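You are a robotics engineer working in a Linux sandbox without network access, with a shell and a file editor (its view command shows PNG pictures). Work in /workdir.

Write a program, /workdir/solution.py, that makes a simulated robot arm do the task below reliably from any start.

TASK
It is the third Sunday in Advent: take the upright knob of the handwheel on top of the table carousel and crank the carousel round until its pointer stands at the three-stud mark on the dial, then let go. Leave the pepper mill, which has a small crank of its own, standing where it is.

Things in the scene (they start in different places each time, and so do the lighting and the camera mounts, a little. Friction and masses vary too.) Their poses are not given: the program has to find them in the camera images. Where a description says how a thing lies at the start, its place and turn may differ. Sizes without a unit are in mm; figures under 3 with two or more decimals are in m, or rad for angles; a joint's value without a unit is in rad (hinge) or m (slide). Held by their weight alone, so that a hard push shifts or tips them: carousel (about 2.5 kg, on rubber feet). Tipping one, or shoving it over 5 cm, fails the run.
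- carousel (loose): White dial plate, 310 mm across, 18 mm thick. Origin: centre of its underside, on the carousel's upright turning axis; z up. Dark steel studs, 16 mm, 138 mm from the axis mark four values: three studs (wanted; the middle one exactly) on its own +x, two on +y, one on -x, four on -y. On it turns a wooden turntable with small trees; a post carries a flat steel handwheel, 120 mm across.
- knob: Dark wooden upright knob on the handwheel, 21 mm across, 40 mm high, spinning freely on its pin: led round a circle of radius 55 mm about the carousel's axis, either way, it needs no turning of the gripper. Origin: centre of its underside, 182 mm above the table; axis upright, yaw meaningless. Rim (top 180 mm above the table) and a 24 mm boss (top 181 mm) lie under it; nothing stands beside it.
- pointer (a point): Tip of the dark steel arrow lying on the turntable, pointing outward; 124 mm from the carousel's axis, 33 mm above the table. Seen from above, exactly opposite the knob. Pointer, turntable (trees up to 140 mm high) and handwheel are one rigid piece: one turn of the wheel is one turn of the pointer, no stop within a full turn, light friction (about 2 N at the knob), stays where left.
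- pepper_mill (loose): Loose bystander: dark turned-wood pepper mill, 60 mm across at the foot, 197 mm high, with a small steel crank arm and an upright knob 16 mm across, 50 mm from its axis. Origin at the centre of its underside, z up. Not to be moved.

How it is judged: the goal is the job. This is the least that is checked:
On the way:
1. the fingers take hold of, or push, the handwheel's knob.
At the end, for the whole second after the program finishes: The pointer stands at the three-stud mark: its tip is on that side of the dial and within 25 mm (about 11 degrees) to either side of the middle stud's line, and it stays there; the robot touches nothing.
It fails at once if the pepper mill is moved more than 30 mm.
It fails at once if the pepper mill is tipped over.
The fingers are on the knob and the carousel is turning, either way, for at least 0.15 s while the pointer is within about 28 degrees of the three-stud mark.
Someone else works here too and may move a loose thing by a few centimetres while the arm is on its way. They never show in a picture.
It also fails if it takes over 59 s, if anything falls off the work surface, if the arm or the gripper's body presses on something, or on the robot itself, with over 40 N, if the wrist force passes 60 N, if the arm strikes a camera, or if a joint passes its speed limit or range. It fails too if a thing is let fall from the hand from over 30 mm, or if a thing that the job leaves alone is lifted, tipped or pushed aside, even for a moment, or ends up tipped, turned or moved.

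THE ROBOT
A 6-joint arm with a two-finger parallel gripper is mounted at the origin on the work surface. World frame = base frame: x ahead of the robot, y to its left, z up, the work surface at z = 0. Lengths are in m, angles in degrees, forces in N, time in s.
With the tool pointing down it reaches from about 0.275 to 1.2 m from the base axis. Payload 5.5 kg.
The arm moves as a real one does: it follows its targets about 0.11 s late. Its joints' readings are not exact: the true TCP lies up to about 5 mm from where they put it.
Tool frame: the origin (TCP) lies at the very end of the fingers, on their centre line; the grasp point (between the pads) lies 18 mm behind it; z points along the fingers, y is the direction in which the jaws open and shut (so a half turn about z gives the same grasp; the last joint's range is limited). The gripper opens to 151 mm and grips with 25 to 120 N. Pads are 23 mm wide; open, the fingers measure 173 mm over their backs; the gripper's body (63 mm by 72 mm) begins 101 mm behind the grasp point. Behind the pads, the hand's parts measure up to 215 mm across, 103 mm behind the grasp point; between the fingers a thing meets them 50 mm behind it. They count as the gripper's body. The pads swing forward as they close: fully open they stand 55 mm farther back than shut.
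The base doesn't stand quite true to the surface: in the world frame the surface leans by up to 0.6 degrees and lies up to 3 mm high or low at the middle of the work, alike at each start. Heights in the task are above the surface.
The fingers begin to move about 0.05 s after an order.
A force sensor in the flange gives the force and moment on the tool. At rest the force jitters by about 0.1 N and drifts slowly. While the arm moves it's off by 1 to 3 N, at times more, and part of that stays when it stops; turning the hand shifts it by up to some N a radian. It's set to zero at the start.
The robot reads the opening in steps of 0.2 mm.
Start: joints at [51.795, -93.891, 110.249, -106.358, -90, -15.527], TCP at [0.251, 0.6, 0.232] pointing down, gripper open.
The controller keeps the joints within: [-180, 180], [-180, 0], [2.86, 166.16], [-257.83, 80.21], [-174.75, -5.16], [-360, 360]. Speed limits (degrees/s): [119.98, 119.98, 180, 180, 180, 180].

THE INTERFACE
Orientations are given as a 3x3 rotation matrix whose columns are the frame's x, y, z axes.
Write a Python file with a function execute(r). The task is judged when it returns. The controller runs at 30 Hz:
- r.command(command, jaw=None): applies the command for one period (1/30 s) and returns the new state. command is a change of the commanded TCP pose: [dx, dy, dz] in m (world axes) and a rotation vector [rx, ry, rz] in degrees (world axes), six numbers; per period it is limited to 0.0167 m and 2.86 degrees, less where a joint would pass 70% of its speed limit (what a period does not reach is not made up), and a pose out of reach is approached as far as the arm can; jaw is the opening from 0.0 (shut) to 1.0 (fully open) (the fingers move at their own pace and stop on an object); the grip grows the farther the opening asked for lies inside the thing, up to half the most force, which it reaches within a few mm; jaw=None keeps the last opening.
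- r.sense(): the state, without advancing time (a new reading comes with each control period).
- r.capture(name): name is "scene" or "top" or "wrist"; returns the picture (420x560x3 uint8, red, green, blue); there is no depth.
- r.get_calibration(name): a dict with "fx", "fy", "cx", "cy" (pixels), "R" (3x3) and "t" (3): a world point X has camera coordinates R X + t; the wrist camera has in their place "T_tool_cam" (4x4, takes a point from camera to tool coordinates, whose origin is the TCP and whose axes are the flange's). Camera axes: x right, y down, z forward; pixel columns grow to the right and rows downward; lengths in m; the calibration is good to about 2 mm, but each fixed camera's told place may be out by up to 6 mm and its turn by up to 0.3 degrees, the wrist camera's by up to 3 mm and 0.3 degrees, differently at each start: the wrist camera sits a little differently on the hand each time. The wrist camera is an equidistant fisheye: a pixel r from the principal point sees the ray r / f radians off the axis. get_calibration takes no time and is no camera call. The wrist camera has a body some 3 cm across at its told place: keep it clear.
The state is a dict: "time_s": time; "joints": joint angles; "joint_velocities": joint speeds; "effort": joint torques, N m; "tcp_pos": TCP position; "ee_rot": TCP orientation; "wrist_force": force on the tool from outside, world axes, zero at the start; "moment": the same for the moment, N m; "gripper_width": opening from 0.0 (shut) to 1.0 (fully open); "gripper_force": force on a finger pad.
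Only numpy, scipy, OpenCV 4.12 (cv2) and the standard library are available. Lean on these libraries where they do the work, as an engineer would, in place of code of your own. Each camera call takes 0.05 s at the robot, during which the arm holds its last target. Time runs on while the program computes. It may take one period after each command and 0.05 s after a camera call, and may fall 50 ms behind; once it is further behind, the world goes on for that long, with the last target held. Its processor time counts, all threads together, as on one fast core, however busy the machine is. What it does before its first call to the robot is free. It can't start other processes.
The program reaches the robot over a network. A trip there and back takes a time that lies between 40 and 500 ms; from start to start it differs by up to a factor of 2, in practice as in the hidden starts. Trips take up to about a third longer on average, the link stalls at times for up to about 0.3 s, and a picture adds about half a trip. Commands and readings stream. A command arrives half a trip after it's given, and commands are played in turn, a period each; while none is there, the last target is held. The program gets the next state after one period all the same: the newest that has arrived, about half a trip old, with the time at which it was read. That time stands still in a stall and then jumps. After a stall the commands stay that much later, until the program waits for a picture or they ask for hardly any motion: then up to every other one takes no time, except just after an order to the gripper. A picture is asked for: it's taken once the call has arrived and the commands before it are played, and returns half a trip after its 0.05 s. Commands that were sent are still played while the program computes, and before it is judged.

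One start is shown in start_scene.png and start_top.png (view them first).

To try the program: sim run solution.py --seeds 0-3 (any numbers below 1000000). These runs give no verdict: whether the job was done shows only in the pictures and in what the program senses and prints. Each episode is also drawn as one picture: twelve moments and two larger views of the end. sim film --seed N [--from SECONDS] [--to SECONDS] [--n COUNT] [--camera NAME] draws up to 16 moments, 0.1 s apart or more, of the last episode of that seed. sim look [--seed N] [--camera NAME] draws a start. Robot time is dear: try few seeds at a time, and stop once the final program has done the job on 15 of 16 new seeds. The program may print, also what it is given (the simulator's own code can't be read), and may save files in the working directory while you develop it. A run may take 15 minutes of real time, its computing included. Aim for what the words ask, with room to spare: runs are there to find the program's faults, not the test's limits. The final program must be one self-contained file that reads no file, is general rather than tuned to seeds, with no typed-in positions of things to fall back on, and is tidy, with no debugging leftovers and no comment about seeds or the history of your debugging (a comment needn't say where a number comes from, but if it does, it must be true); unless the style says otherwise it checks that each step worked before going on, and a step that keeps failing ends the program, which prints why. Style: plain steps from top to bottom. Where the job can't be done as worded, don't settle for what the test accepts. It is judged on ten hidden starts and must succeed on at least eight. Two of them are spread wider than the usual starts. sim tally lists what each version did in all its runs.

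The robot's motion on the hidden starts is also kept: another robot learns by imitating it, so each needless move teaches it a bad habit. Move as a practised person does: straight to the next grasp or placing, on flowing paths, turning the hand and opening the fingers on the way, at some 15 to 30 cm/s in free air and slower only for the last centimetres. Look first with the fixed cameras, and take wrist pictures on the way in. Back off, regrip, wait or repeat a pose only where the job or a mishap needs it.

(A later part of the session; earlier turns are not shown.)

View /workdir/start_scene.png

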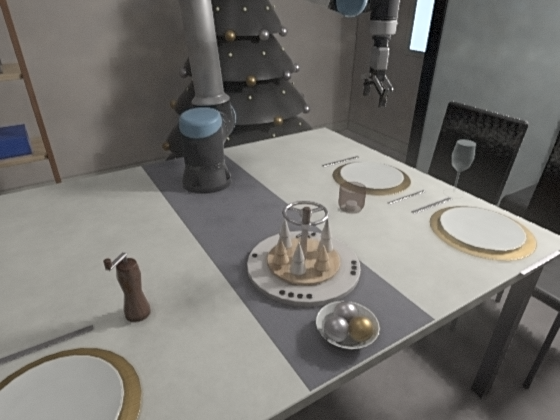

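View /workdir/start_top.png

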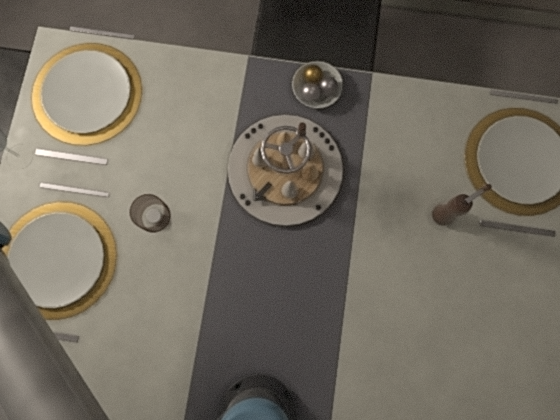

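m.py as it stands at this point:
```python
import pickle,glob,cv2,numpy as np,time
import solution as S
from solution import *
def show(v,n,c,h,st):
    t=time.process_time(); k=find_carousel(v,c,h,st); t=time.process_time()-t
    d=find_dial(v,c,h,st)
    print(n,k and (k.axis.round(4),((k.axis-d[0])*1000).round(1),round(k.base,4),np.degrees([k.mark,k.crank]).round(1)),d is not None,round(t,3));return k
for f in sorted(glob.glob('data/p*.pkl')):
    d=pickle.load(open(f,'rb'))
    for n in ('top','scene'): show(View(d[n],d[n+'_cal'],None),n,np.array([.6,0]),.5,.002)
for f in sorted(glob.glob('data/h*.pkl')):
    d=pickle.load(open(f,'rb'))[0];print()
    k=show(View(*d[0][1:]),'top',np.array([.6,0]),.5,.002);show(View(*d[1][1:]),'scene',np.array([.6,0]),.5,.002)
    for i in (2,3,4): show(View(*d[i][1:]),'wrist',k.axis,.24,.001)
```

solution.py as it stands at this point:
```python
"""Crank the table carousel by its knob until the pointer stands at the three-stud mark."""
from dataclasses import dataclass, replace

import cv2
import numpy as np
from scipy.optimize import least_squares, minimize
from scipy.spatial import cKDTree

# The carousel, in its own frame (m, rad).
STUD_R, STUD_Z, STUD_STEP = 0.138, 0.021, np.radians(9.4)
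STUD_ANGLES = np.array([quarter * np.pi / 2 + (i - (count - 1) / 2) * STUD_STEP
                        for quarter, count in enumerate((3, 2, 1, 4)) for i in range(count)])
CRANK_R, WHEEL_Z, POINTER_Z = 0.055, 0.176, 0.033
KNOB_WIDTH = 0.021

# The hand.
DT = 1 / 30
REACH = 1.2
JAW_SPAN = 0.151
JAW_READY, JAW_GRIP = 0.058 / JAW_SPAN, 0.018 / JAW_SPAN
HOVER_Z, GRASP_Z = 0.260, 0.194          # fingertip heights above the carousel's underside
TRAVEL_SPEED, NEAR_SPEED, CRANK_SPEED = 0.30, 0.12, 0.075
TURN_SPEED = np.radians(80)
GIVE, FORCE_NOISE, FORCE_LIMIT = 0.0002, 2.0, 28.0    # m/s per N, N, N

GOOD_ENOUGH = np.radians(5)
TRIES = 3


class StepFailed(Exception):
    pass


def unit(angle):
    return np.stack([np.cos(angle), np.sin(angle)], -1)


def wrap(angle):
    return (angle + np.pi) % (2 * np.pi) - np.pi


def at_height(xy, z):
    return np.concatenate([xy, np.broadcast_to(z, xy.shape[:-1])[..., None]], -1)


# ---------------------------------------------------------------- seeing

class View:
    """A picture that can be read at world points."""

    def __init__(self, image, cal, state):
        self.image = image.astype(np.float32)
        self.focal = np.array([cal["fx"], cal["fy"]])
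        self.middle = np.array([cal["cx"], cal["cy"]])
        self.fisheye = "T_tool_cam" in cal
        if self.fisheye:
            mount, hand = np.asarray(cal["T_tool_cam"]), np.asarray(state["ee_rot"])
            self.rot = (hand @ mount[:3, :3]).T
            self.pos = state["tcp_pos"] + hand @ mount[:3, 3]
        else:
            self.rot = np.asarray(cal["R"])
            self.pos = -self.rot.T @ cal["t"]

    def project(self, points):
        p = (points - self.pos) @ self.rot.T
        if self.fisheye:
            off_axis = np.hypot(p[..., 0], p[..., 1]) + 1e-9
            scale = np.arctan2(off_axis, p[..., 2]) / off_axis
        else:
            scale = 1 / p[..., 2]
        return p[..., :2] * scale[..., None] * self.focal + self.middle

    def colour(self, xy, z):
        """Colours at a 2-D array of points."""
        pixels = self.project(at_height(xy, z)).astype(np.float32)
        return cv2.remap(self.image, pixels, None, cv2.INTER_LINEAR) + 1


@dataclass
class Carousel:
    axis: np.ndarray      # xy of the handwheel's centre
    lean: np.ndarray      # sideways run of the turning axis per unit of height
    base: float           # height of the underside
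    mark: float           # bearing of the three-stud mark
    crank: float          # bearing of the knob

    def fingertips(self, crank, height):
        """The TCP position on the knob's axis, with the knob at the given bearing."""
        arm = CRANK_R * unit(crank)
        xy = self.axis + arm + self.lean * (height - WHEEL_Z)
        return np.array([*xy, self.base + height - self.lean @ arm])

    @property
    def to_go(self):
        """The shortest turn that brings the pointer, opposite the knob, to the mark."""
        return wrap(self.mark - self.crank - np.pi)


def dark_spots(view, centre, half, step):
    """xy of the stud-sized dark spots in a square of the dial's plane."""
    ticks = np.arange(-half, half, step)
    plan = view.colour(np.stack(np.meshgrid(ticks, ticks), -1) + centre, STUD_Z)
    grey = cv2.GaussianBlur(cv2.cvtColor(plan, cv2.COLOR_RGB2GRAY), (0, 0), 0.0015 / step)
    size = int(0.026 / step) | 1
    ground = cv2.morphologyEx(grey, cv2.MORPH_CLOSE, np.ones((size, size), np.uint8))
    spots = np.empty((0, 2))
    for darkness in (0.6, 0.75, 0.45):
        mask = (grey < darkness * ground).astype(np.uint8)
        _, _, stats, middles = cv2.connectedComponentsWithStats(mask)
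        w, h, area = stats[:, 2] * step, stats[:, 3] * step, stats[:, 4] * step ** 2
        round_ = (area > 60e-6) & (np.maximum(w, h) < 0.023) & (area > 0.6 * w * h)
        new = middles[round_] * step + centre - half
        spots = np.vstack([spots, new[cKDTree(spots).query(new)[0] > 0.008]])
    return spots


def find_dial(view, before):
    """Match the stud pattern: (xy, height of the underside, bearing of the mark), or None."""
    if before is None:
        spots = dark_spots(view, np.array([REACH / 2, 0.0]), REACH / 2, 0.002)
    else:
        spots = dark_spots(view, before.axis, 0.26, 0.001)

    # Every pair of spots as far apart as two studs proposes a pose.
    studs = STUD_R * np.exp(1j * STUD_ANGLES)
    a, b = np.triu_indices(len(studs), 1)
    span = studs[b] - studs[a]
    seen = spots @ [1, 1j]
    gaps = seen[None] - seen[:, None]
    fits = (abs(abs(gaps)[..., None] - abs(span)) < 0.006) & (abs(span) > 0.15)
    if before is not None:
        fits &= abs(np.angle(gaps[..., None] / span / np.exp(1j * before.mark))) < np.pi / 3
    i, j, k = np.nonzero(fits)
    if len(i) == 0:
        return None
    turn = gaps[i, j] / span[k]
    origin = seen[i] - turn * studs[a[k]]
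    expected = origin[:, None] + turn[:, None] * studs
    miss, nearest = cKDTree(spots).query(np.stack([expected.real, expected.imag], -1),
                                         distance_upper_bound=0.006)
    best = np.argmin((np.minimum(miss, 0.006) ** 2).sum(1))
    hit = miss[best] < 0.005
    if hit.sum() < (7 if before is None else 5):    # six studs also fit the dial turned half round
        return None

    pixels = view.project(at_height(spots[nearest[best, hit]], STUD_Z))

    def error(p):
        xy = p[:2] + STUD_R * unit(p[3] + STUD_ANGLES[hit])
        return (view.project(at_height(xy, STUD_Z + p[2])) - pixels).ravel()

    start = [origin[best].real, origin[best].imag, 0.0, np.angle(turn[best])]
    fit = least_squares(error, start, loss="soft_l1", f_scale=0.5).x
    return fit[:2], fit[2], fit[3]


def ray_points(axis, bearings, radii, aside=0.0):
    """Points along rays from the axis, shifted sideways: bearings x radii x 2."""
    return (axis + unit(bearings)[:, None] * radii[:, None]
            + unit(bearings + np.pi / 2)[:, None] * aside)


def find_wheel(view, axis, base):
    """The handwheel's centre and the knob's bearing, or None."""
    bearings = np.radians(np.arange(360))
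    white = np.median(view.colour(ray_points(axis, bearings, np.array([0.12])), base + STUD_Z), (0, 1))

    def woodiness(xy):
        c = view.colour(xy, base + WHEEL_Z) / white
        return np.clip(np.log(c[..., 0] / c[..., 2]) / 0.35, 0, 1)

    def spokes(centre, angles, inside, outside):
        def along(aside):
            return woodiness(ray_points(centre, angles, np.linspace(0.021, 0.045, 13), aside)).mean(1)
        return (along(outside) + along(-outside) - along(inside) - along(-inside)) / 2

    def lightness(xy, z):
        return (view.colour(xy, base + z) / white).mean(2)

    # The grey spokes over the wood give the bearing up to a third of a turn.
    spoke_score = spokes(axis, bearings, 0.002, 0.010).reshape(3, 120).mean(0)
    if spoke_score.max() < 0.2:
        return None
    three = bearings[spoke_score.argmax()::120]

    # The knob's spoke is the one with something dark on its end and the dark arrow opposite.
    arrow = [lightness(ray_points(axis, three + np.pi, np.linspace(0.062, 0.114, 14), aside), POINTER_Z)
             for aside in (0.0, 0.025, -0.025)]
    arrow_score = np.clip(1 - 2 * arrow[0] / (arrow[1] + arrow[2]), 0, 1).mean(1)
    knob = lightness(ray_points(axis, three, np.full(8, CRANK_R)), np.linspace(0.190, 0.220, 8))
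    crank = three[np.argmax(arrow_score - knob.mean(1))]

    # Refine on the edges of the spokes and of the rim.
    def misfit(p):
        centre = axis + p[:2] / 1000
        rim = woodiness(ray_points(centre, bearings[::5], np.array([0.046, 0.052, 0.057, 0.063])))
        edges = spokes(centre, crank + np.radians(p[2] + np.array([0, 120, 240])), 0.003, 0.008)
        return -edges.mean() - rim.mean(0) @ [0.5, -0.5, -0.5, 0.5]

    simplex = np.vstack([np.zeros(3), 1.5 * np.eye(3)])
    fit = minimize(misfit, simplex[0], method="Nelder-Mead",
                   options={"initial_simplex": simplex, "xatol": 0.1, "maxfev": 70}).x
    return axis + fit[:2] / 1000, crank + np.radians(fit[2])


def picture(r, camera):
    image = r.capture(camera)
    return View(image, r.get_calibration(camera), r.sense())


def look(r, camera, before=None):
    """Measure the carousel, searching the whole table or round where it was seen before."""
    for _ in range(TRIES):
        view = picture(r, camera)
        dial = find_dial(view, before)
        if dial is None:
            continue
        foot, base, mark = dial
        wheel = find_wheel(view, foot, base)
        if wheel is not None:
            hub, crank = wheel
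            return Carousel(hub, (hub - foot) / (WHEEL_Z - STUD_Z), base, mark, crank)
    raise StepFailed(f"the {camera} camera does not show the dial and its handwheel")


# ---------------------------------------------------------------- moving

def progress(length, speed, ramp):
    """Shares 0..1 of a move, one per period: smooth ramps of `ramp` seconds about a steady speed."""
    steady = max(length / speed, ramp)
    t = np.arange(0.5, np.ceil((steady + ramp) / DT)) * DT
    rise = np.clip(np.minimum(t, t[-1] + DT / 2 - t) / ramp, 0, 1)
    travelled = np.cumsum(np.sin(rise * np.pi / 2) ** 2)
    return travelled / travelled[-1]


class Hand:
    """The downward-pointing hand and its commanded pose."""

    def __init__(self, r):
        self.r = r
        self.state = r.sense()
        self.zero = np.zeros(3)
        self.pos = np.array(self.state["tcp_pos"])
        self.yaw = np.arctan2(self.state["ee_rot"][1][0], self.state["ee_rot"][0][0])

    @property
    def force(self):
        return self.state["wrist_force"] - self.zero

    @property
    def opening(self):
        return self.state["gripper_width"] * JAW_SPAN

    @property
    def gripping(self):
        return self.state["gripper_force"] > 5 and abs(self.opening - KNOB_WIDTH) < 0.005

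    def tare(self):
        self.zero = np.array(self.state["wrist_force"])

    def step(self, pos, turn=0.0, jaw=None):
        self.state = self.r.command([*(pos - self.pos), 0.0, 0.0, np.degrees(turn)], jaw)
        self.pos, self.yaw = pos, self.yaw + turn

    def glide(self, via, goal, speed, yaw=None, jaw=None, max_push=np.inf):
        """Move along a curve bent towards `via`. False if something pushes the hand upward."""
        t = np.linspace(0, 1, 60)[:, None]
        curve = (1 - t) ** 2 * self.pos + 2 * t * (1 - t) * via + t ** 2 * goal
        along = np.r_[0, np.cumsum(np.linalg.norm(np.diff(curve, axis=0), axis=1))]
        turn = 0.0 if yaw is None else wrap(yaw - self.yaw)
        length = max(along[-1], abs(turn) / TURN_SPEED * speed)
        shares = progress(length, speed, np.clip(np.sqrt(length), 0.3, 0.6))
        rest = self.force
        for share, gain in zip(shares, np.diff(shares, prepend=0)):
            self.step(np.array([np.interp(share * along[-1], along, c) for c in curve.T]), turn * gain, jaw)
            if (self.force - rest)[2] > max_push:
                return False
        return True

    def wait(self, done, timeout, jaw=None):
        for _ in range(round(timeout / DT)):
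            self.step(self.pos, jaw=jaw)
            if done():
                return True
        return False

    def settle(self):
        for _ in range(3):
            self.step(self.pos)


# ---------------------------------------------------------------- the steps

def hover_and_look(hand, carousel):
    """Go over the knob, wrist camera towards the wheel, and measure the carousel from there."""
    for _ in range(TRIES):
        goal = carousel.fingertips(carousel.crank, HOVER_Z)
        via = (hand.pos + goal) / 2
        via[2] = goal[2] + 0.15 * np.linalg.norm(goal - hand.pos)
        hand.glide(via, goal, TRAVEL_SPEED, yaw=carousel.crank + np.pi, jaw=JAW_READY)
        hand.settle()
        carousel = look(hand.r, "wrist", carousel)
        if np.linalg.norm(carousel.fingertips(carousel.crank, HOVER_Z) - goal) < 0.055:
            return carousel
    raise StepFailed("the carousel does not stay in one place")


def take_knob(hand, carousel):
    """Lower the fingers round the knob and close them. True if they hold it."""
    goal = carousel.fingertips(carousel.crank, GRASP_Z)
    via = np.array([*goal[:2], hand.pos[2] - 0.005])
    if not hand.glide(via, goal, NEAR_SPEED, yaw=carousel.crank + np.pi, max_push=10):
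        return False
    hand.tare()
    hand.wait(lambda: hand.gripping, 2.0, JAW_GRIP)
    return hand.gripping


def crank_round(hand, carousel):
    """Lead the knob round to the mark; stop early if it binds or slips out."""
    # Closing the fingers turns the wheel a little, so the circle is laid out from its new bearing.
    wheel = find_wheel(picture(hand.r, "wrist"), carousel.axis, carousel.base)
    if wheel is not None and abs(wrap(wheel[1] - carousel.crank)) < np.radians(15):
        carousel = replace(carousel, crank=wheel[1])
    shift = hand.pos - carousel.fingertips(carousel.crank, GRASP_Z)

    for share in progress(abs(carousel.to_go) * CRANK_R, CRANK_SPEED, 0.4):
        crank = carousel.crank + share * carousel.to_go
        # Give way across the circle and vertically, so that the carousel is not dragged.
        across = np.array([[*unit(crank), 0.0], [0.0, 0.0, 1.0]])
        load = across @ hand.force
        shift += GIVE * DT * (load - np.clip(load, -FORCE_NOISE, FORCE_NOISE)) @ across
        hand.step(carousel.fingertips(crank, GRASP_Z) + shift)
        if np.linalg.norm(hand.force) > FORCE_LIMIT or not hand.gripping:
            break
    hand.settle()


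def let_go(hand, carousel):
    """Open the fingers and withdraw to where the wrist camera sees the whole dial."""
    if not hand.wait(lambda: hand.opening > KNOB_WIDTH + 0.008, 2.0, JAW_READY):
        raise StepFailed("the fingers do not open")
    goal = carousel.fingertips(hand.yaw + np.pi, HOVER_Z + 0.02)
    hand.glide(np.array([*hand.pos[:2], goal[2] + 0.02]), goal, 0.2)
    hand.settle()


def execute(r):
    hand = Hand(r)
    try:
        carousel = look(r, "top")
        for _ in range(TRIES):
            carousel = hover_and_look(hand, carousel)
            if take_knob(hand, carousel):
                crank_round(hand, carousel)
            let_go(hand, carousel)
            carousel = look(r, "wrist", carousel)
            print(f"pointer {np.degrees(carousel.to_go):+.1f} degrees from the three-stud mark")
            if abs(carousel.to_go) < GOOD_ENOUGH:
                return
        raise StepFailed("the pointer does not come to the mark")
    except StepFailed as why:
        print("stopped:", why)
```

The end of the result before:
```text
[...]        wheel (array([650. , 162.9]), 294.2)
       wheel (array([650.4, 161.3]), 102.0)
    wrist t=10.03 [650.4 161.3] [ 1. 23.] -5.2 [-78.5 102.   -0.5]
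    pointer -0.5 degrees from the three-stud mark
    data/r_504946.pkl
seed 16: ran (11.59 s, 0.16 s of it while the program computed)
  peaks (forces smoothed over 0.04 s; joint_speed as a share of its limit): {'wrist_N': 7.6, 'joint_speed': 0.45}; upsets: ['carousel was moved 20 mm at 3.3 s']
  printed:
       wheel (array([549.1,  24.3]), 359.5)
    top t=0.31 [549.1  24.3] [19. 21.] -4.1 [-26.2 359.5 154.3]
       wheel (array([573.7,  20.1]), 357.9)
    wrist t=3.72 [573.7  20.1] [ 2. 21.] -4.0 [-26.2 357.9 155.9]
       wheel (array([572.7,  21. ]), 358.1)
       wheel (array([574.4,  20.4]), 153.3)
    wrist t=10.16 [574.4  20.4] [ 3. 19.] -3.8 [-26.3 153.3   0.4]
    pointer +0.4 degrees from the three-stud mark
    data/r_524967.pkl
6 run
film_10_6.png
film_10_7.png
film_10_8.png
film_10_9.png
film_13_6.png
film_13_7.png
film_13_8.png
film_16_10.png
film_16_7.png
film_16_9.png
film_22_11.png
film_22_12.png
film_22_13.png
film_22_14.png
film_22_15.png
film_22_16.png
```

```bash
cd /workdir; python3 - <<'E'
import pickle,numpy as np
for f,t,c,a in (("514732",2.9,(.5295,.1036),224),("524967",3.3,(.5491,.0243),0)):
    P,L=pickle.load(open(f"data/r_{f}.pkl","rb"))
    k=np.r_[np.array(c)+.055*np.array([np.cos(np.radians(a)),np.sin(np.radians(a))]),.18]
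    for p,j,s in L:
        if t-.5<s['time_s']<t+.5: print(round(s['time_s'],2),((s['tcp_pos']-k)*1000).round(),round(np.linalg.norm(s['tcp_pos']-k)*1000))
    print()
E
```

View /workdir/pics/film_22_13.png

```text
2.43 [-48. 111. 106.] 161
2.47 [-44. 102. 105.] 153
2.49 [-42.  96. 104.] 147
2.52 [-38.  88. 102.] 140
2.58 [-32.  75.  99.] 128
2.6 [-29.  68.  98.] 123
2.62 [-26.  62.  96.] 118
2.67 [-21.  50.  93.] 108
2.71 [-18.  43.  91.] 102
2.74 [-15.  36.  89.] 97
2.76 [-13.  32.  88.] 95
2.79 [-10.  26.  86.] 91
2.83 [-8. 20. 85.] 87
2.86 [-6. 16. 83.] 85
2.91 [-4. 11. 82.] 83
2.94 [-2.  8. 81.] 81
2.98 [-2.  6. 80.] 80
3.35 [ 0.  2. 79.] 79
3.38 [ 0.  2. 79.] 79

2.82 [-70. 117. 107.] 173
2.85 [-65. 109. 105.] 165
2.88 [-60. 101. 103.] 156
2.92 [-54.  92. 101.] 147
2.95 [-49.  84.  99.] 139
2.99 [-43.  74.  97.] 129
3.02 [-38.  66.  95.] 121
3.06 [-33.  58.  92.] 114
3.09 [-28.  50.  90.] 107
3.12 [-24.  43.  88.] 101
3.16 [-20.  36.  86.] 95
3.17 [-18.  33.  85.] 93
3.2 [-15.  28.  84.] 90
3.26 [-9. 19. 81.] 83
3.28 [-7. 16. 80.] 81
3.32 [-5. 12. 78.] 79
3.75 [ 2.  1. 75.] 75
3.78 [ 2.  1. 75.] 75
```

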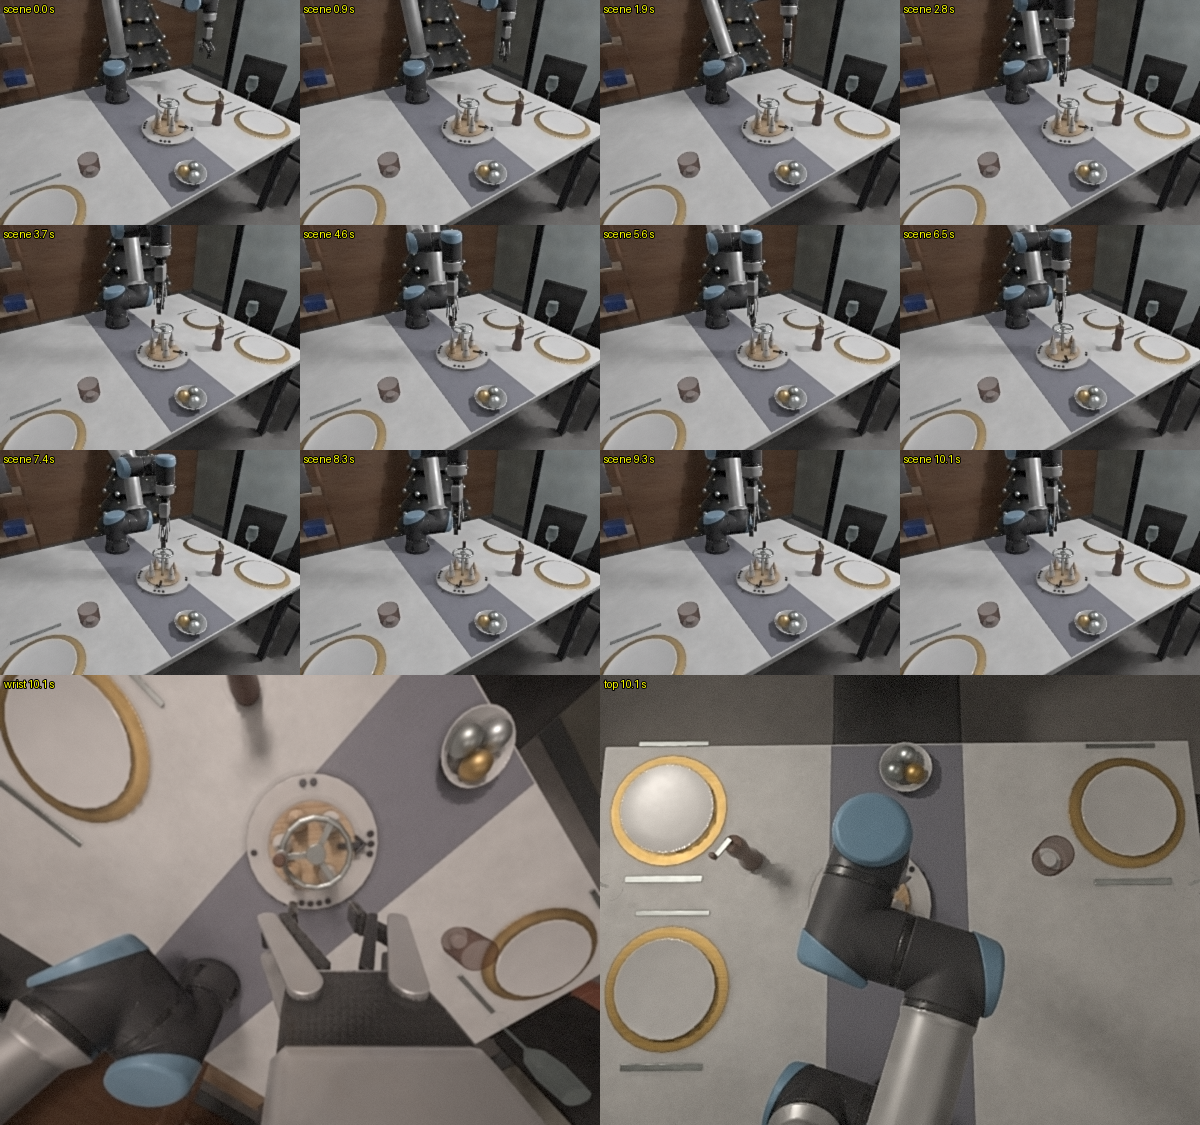

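```bash
cd /workdir; sim film --seed 13 --from 2.2 --to 3.7 --n 16 --camera scene
```

```text
picture: /workdir/pics/part_0_13.png
```

View /workdir/pics/part_0_13.png

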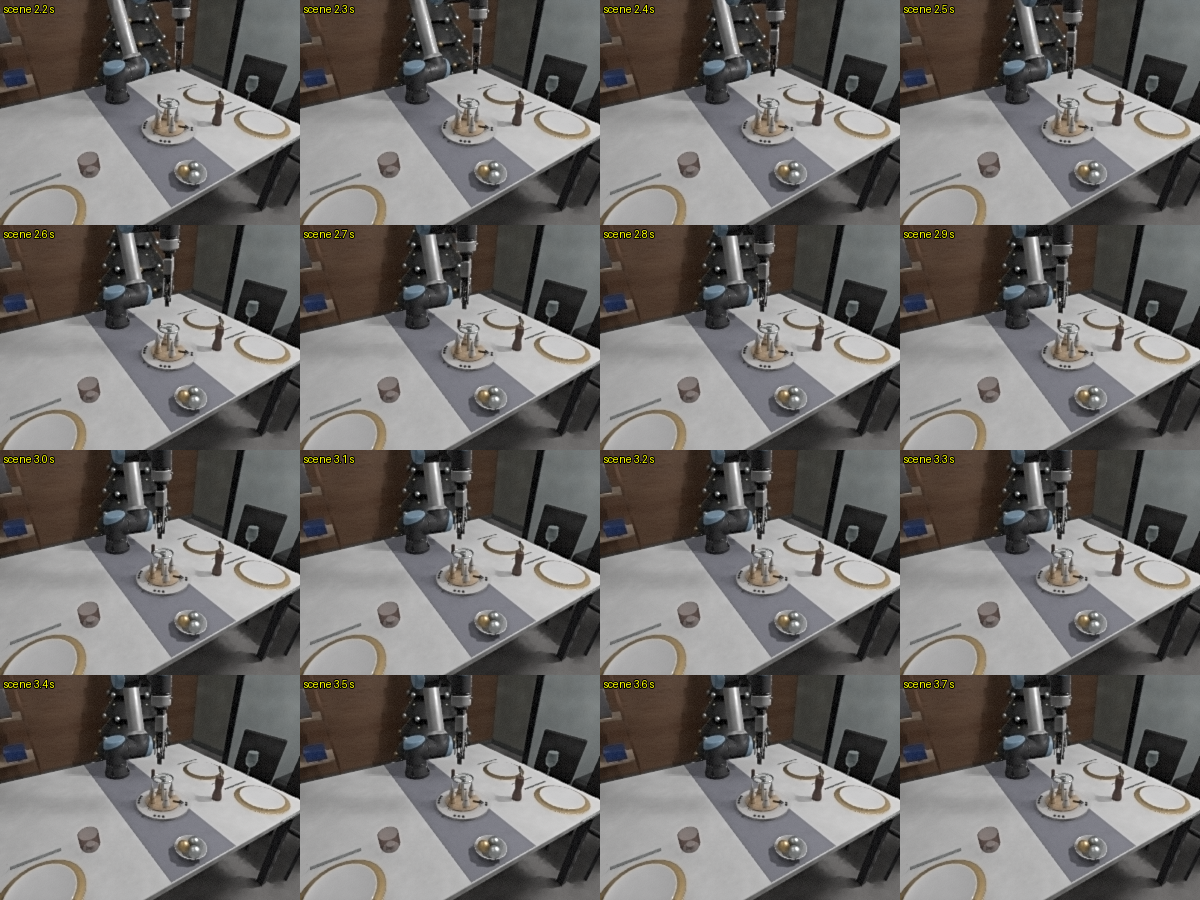

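```bash
cd /workdir; python3 - <<'E'
s=open('solution.py').read()
def rep(a,b):
    global s
    assert a in s,a
    s=s.replace(a,b)
rep('''JAW_READY, JAW_GRIP = 0.058 / JAW_SPAN, 0.018 / JAW_SPAN
HOVER_Z, GRASP_Z = 0.260, 0.194          # fingertip heights above the carousel's underside
''','''JAW_OPEN, JAW_READY, JAW_GRIP = 1.0, 0.058 / JAW_SPAN, 0.018 / JAW_SPAN
# TCP heights above the carousel's underside. Fully open, the fingers end 55 mm above
# the TCP, so at LOOK_Z they still clear the knob (222 mm) wherever it stands.
LOOK_Z, GRASP_Z, LEAVE_Z = 0.208, 0.194, 0.270
''')
rep("fingertips(","tcp_for(")
rep('''yaw=None, jaw=None, max_push=np.inf):
        """Move along a curve bent towards `via`. False if something pushes the hand upward."""''','''yaw=None, jaw=None):
        """Move along a curve bent towards `via`, turning to `yaw` on the way."""''')
rep("        rest = self.force\n","")
rep('''            if (self.force - rest)[2] > max_push:
                return False
        return True
''','')
a=s.index("def hover_and_look")
s=s[:a]+'''def reach_and_look(hand, carousel):
    """Bring the open hand over the knob, camera towards the wheel, and measure again from there."""
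    for _ in range(TRIES):
        goal = carousel.tcp_for(carousel.crank, LOOK_Z)
        via = (hand.pos + goal) / 2
        via[2] += 0.2 * np.linalg.norm(goal - hand.pos)
        hand.glide(via, goal, TRAVEL_SPEED, yaw=carousel.crank + np.pi)
        hand.settle()
        carousel = look(hand.r, "wrist", carousel)
        if np.linalg.norm(carousel.tcp_for(carousel.crank, LOOK_Z) - goal) < 0.045:
            return carousel
    raise StepFailed("the carousel does not stay in one place")


def take_knob(hand, carousel):
    """Centre the closing fingers on the knob and grip it: the carousel as held, or None."""
    goal = carousel.tcp_for(carousel.crank, GRASP_Z)
    hand.glide(np.array([*goal[:2], hand.pos[2]]), goal, NEAR_SPEED, jaw=JAW_READY)
    hand.tare()
    if not hand.wait(lambda: hand.gripping, 2.0, JAW_GRIP):
        return None

    # The jaws close along the knob's circle, which turns the wheel a little: measure how much.
    wheel = find_wheel(picture(hand.r, "wrist"), carousel.axis, carousel.base)
    if wheel is None:
        return None
    nudge = wrap(3 * (wheel[1] - carousel.crank)) / 3    # the three spokes look alike
    return replace(carousel, crank=carousel.crank + nudge) if abs(nudge) < MAX_NUDGE else None


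def crank_round(hand, carousel):
    """Lead the knob round to the mark; stop early if it binds or slips out."""
    shift = hand.pos - carousel.tcp_for(carousel.crank, GRASP_Z)
    for share in progress(abs(carousel.to_go) * CRANK_R, CRANK_SPEED, 0.4):
        crank = carousel.crank + share * carousel.to_go
        # Give way across the circle and vertically, so that the carousel is not dragged.
        across = np.array([[*unit(crank), 0.0], [0.0, 0.0, 1.0]])
        load = across @ hand.force
        shift += GIVE * DT * (load - np.clip(load, -FORCE_NOISE, FORCE_NOISE)) @ across
        hand.step(carousel.tcp_for(crank, GRASP_Z) + shift)
        if np.linalg.norm(hand.force) > FORCE_LIMIT or not hand.gripping:
            print("the knob binds or has slipped")
            break
    hand.settle()


def let_go(hand, carousel):
    """Open the fingers and rise to above the axis, where the wrist camera sees the whole dial."""
    if not hand.wait(lambda: hand.opening > KNOB_WIDTH + 0.008, 2.0, JAW_OPEN):
        raise StepFailed("the fingers do not open")
    goal = np.array([*carousel.axis, carousel.base + LEAVE_Z])
    hand.glide(np.array([*hand.pos[:2], goal[2]]), goal, LEAVE_SPEED)
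    hand.settle()


def execute(r):
    hand = Hand(r)
    try:
        carousel = look(r, "top")
        for _ in range(TRIES):
            carousel = reach_and_look(hand, carousel)
            held = take_knob(hand, carousel)
            if held is None:
                print("no proper hold on the knob")
            else:
                crank_round(hand, held)
            let_go(hand, carousel)
            carousel = look(r, "wrist", carousel)
            print(f"pointer {np.degrees(carousel.to_go):+.1f} degrees from the three-stud mark")
            if abs(carousel.to_go) < GOOD_ENOUGH:
                return
        raise StepFailed("the pointer does not come to the mark")
    except StepFailed as why:
        print("stopped:", why)
'''
rep("TRAVEL_SPEED, NEAR_SPEED, CRANK_SPEED = 0.30, 0.12, 0.075","TRAVEL_SPEED, LEAVE_SPEED, NEAR_SPEED, CRANK_SPEED = 0.30, 0.20, 0.12, 0.075")
rep("GOOD_ENOUGH = np.radians(5)","MAX_NUDGE, GOOD_ENOUGH = np.radians(12), np.radians(5)")
open('solution.py','w').write(s)
w=open('wrap.txt').read().replace('np.degrees(w[1]).round(1)','float(np.degrees(w[1]).round(1))');open('wrap.txt','w').write(w)
E
mv data/r_* old; cat solution.py wrap.txt > dev.py; sim run dev.py --seeds 13,16,17,18 | grep -v drawn; cat > m.py <<'E'
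import pickle,glob,cv2,numpy as np
D=[pickle.load(open(f,'rb'))[0] for f in sorted(glob.glob('data/r*.pkl'))]
cv2.imwrite('a.png',np.vstack([np.hstack([d[i][1] for i in (1,2,3)]) for d in D])[...,::-1])
E
python3 m.py
```

View /workdir/a.png

```text
seed 13: ran (9.71 s, 0.21 s of it while the program computed)
  peaks (forces smoothed over 0.04 s; joint_speed as a share of its limit): {'wrist_N': 8.98, 'joint_speed': 0.31}; upsets: ['carousel was moved 32 mm at 2.5 s']
  printed:
       wheel (array([529.5, 103.6]), 224.0)
    top t=0.27 [529.5 103.6] [ 4. 23.] -2.0 [-41. 224. -85.]
       wheel (array([511.3,  66.5]), 224.3)
    wrist t=3.35 [511.3  66.5] [-5. 20.] -2.8 [-41.2 224.3 -85.5]
       wheel (array([511.1,  66.7]), 227.4)
       wheel (array([512.3,  65.7]), 138.5)
    wrist t=8.32 [512.3  65.7] [-7. 18.] -3.4 [-41.3 138.5   0.2]
    pointer +0.2 degrees from the three-stud mark
    data/r_514732.pkl
seed 16: ran (10.95 s, 0.19 s of it while the program computed)
  peaks (forces smoothed over 0.04 s; joint_speed as a share of its limit): {'wrist_N': 5.86, 'joint_speed': 0.45}; upsets: ['carousel was moved 20 mm at 2.9 s']
  printed:
       wheel (array([549.1,  24.3]), 359.5)
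    top t=0.31 [549.1  24.3] [19. 21.] -4.1 [-26.2 359.5 154.3]
       wheel (array([573.6,  20.1]), 358.3)
    wrist t=3.78 [573.6  20.1] [ 3. 19.] -3.6 [-26.2 358.3 155.5]
       wheel (array([572.7,  21. ]), 358.0)
       wheel (array([575. ,  20.2]), 153.2)
    wrist t=9.56 [575.   20.2] [ 7. 21.] -3.8 [-26.3 153.2   0.6]
    pointer +0.6 degrees from the three-stud mark
    data/r_524967.pkl
seed 17: ran (10.43 s, 0.17 s of it while the program computed)
  peaks (forces smoothed over 0.04 s; joint_speed as a share of its limit): {'wrist_N': 12.87, 'joint_speed': 0.3}
  printed:
       wheel (array([599.6, -84.9]), 274.0)
    top t=0.25 [599.6 -84.9] [ 2. 12.] -6.4 [ -22.6  274.  -116.6]
       wheel (array([607.1, -94.3]), 272.7)
    wrist t=4.13 [607.1 -94.3] [-5. 20.] -1.0 [ -23.   272.7 -115.7]
       wheel (array([607. , -93.9]), 273.4)
       wheel (array([608.3, -94.5]), 158.0)
    wrist t=9.07 [608.3 -94.5] [-5. 20.] -1.1 [-23.1 158.   -1. ]
    pointer -1.0 degrees from the three-stud mark
    data/r_505906.pkl
seed 18: ran (9.87 s, 0.21 s of it while the program computed)
  peaks (forces smoothed over 0.04 s; joint_speed as a share of its limit): {'wrist_N': 6.69, 'joint_speed': 0.54}; upsets: ['carousel was moved 35 mm at 3.4 s']
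  printed:
       wheel (array([592.6, 126.1]), 27.7)
    top t=0.35 [592.6 126.1] [16. 15.] -10.4 [-71.7  27.7  80.5]
       wheel (array([624.1, 137.6]), 28.5)
    wrist t=3.66 [624.1 137.6] [ 5. 24.] -3.9 [-71.8  28.5  79.7]
       wheel (array([622.9, 138.1]), 29.0)
       wheel (array([623.7, 137.4]), 108.1)
    wrist t=8.47 [623.7 137.4] [ 4. 23.] -3.0 [-7.200e+01  1.081e+02 -1.000e-01]
    pointer -0.1 degrees from the three-stud mark
    data/r_496991.pkl
4 run
```

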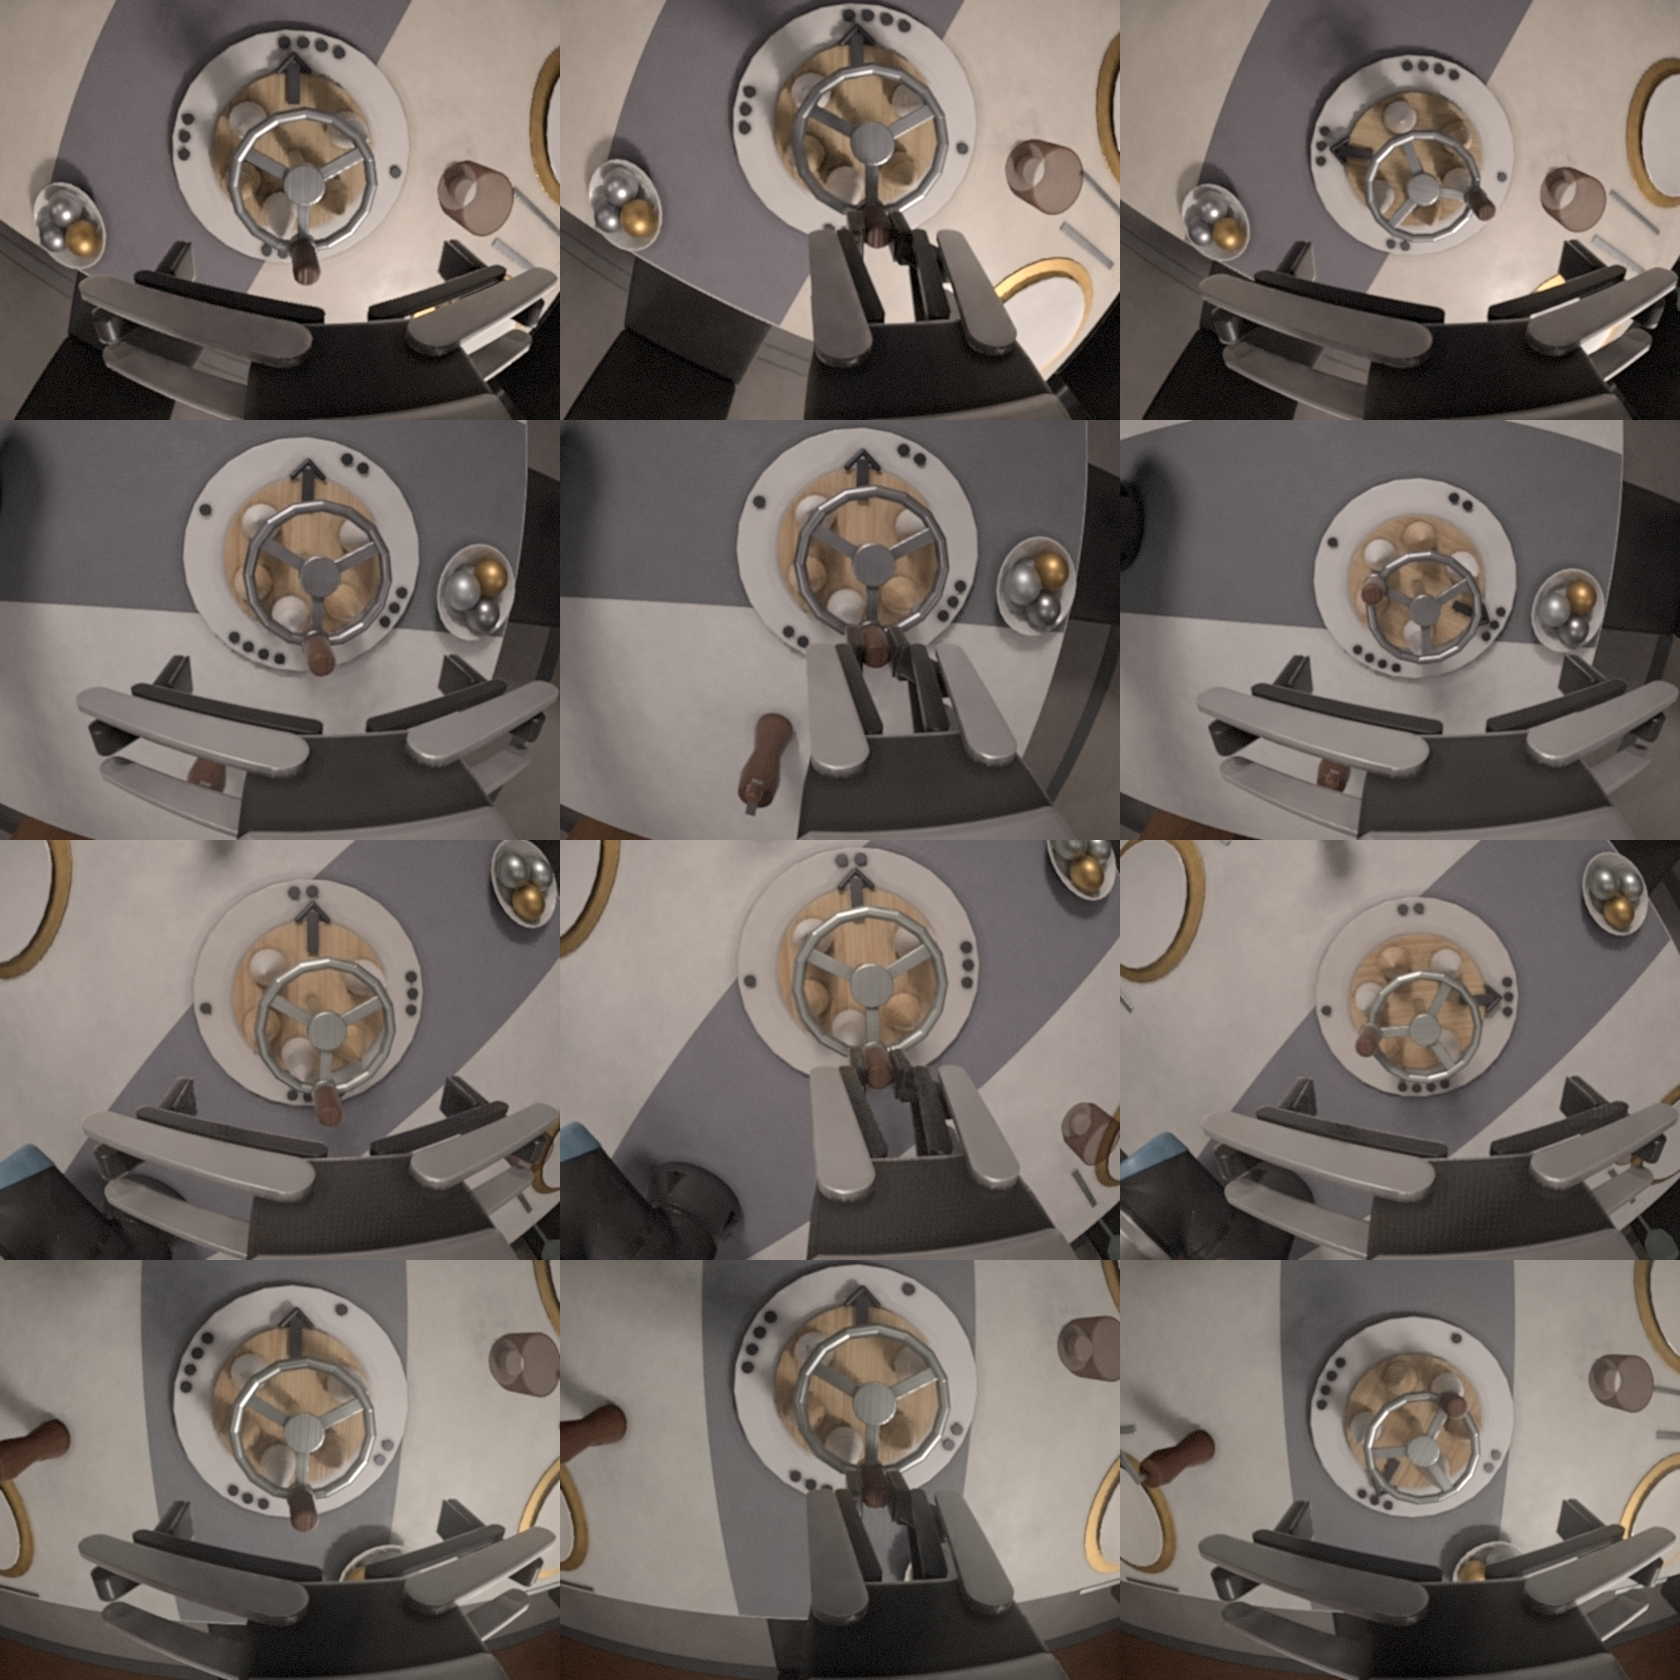

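```bash
cd /workdir; python3 - <<'E'
import pickle,numpy as np
for f,t,c,a in (("514732",2.5,(.5295,.1036),224),("524967",2.9,(.5491,.0243),0),("496991",3.4,(.5926,.1261),27.7)):
    P,L=pickle.load(open(f"data/r_{f}.pkl","rb"))
    k=np.r_[np.array(c)+.055*np.array([np.cos(np.radians(a)),np.sin(np.radians(a))]),.18]
    for p,j,s in L:
        if t-.2<s['time_s']<t+.3: print(round(s['time_s'],2),((s['tcp_pos']-k)*1000).round(),round(np.linalg.norm(s['tcp_pos']-k)*1000))
    print()
E
mv data/r_* old
cat solution.py wrap.txt > dev2.py; cat >> dev2.py <<'E'
import os
_tk=take_knob; _n=[0]
def take_knob(hand,c):
    _n[0]+=1
    if _n[0]==1:
        k=int(abs(c.mark)*1e1)%1; a=c.crank+np.radians(float(open('ang').read()))
        c=replace(c,axis=c.axis+float(open('mag').read())*unit(a))
    return _tk(hand,c)
E
for x in "90 0.025 19" "20 0.025 20" "150 0.012 21"; do set -- $x; echo $1 >ang; echo $2 > mag; sim run dev2.py --seeds $3 | grep -v drawn; done
```

```text
2.33 [-62. 139.  78.] 172
2.36 [-59. 133.  77.] 164
2.39 [-55. 124.  74.] 155
2.43 [-50. 113.  71.] 143
2.47 [-46. 105.  69.] 134
2.49 [-44.  99.  67.] 127
2.52 [-40.  91.  64.] 118
2.58 [-35.  79.  60.] 105
2.6 [-32.  72.  58.] 98
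2.62 [-29.  66.  55.] 91
2.67 [-24.  54.  51.] 78
2.71 [-20.  47.  47.] 69
2.74 [-17.  39.  44.] 62
2.76 [-15.  36.  43.] 58
2.79 [-13.  30.  40.] 51

2.72 [-88. 144.  81.] 187
2.75 [-83. 136.  78.] 178
2.79 [-76. 126.  75.] 165
2.82 [-73. 120.  73.] 158
2.85 [-68. 112.  71.] 148
2.88 [-63. 104.  68.] 139
2.92 [-58.  96.  65.] 129
2.95 [-53.  88.  62.] 120
2.99 [-47.  77.  58.] 107
3.02 [-42.  70.  55.] 98
3.06 [-37.  62.  52.] 89
3.09 [-32.  54.  48.] 79
3.12 [-28.  47.  45.] 71
3.16 [-23.  40.  42.] 62
3.17 [-21.  36.  40.] 58


seed 19: ran (14.66 s, 0.24 s of it while the program computed)
  peaks (forces smoothed over 0.04 s; joint_speed as a share of its limit): {'wrist_N': 9.12, 'joint_speed': 0.5}
  printed:
       wheel (array([465.6, 174.3]), 241.1)
    top t=0.37 [465.6 174.3] [ 4. 20.] -9.9 [ -75.4  241.1 -136.5]
       wheel (array([463.6, 162.4]), 240.9)
    wrist t=3.30 [463.6 162.4] [-3. 16.] -5.9 [ -76.1  240.9 -137. ]
       wheel None
    no proper hold on the knob
       wheel (array([463.6, 163.9]), 267.7)
    wrist t=6.42 [463.6 163.9] [-3. 15.] -5.1 [ -76.1  267.7 -163.8]
    pointer -163.8 degrees from the three-stud mark
       wheel (array([463.5, 162.7]), 268.4)
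    wrist t=7.58 [463.5 162.7] [-1. 17.] -5.7 [ -75.8  268.4 -164.2]
       wheel (array([463.3, 162.8]), 268.1)
       wheel (array([463.8, 161.1]), 105.2)
    wrist t=13.28 [463.8 161.1] [-1. 13.] -5.5 [-76.1 105.2  -1.3]
    pointer -1.3 degrees from the three-stud mark
    data/r_529575.pkl
1 run
seed 20: ran (16.59 s, 0.23 s of it while the program computed)
  peaks (forces smoothed over 0.04 s; joint_speed as a share of its limit): {'wrist_N': 14.39, 'joint_speed': 0.39}; upsets: ['carousel was moved 26 mm at 3.1 s']
  printed:
       wheel (array([578.6,   1.8]), 341.1)
    top t=0.33 [578.6   1.8] [ 8. 24.] -0.8 [   4.1  341.1 -157. ]
       wheel (array([559.9,  16.2]), 341.6)
    wrist t=3.95 [559.9  16.2] [-4. 26.] -3.9 [   3.8  341.6 -157.8]
    no proper hold on the knob
       wheel (array([559.6,  16.5]), 341.8)
    wrist t=8.41 [559.6  16.5] [-0. 26.] -3.8 [   3.9  341.8 -157.9]
    pointer -157.9 degrees from the three-stud mark
       wheel (array([560.4,  16.8]), 342.0)
    wrist t=9.46 [560.4  16.8] [-3. 28.] -4.7 [   3.8  342.  -158.2]
       wheel (array([559.3,  17.4]), 343.6)
       wheel (array([560.1,  16.8]), 184.6)
    wrist t=15.20 [560.1  16.8] [-4. 26.] -3.0 [  3.8 184.6  -0.7]
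    pointer -0.7 degrees from the three-stud mark
    data/r_506912.pkl
1 run
seed 21: ran (10.91 s, 0.16 s of it while the program computed)
  peaks (forces smoothed over 0.04 s; joint_speed as a share of its limit): {'wrist_N': 8.86, 'joint_speed': 0.32}
  printed:
       wheel (array([628.5,  19.4]), 314.1)
    top t=0.28 [628.5  19.4] [ 7. 15.] 1.2 [-70.7 314.1 155.2]
       wheel (array([624.7,   9.8]), 315.4)
    wrist t=3.84 [624.7   9.8] [-3. 18.] -4.2 [-70.7 315.4 153.9]
       wheel (array([624.5,  10.1]), 322.8)
       wheel (array([625.5,   9.9]), 109.3)
    wrist t=9.52 [625.5   9.9] [ 0. 18.] -3.1 [-70.7 109.3  -0. ]
    pointer -0.0 degrees from the three-stud mark
    data/r_529440.pkl
1 run
```

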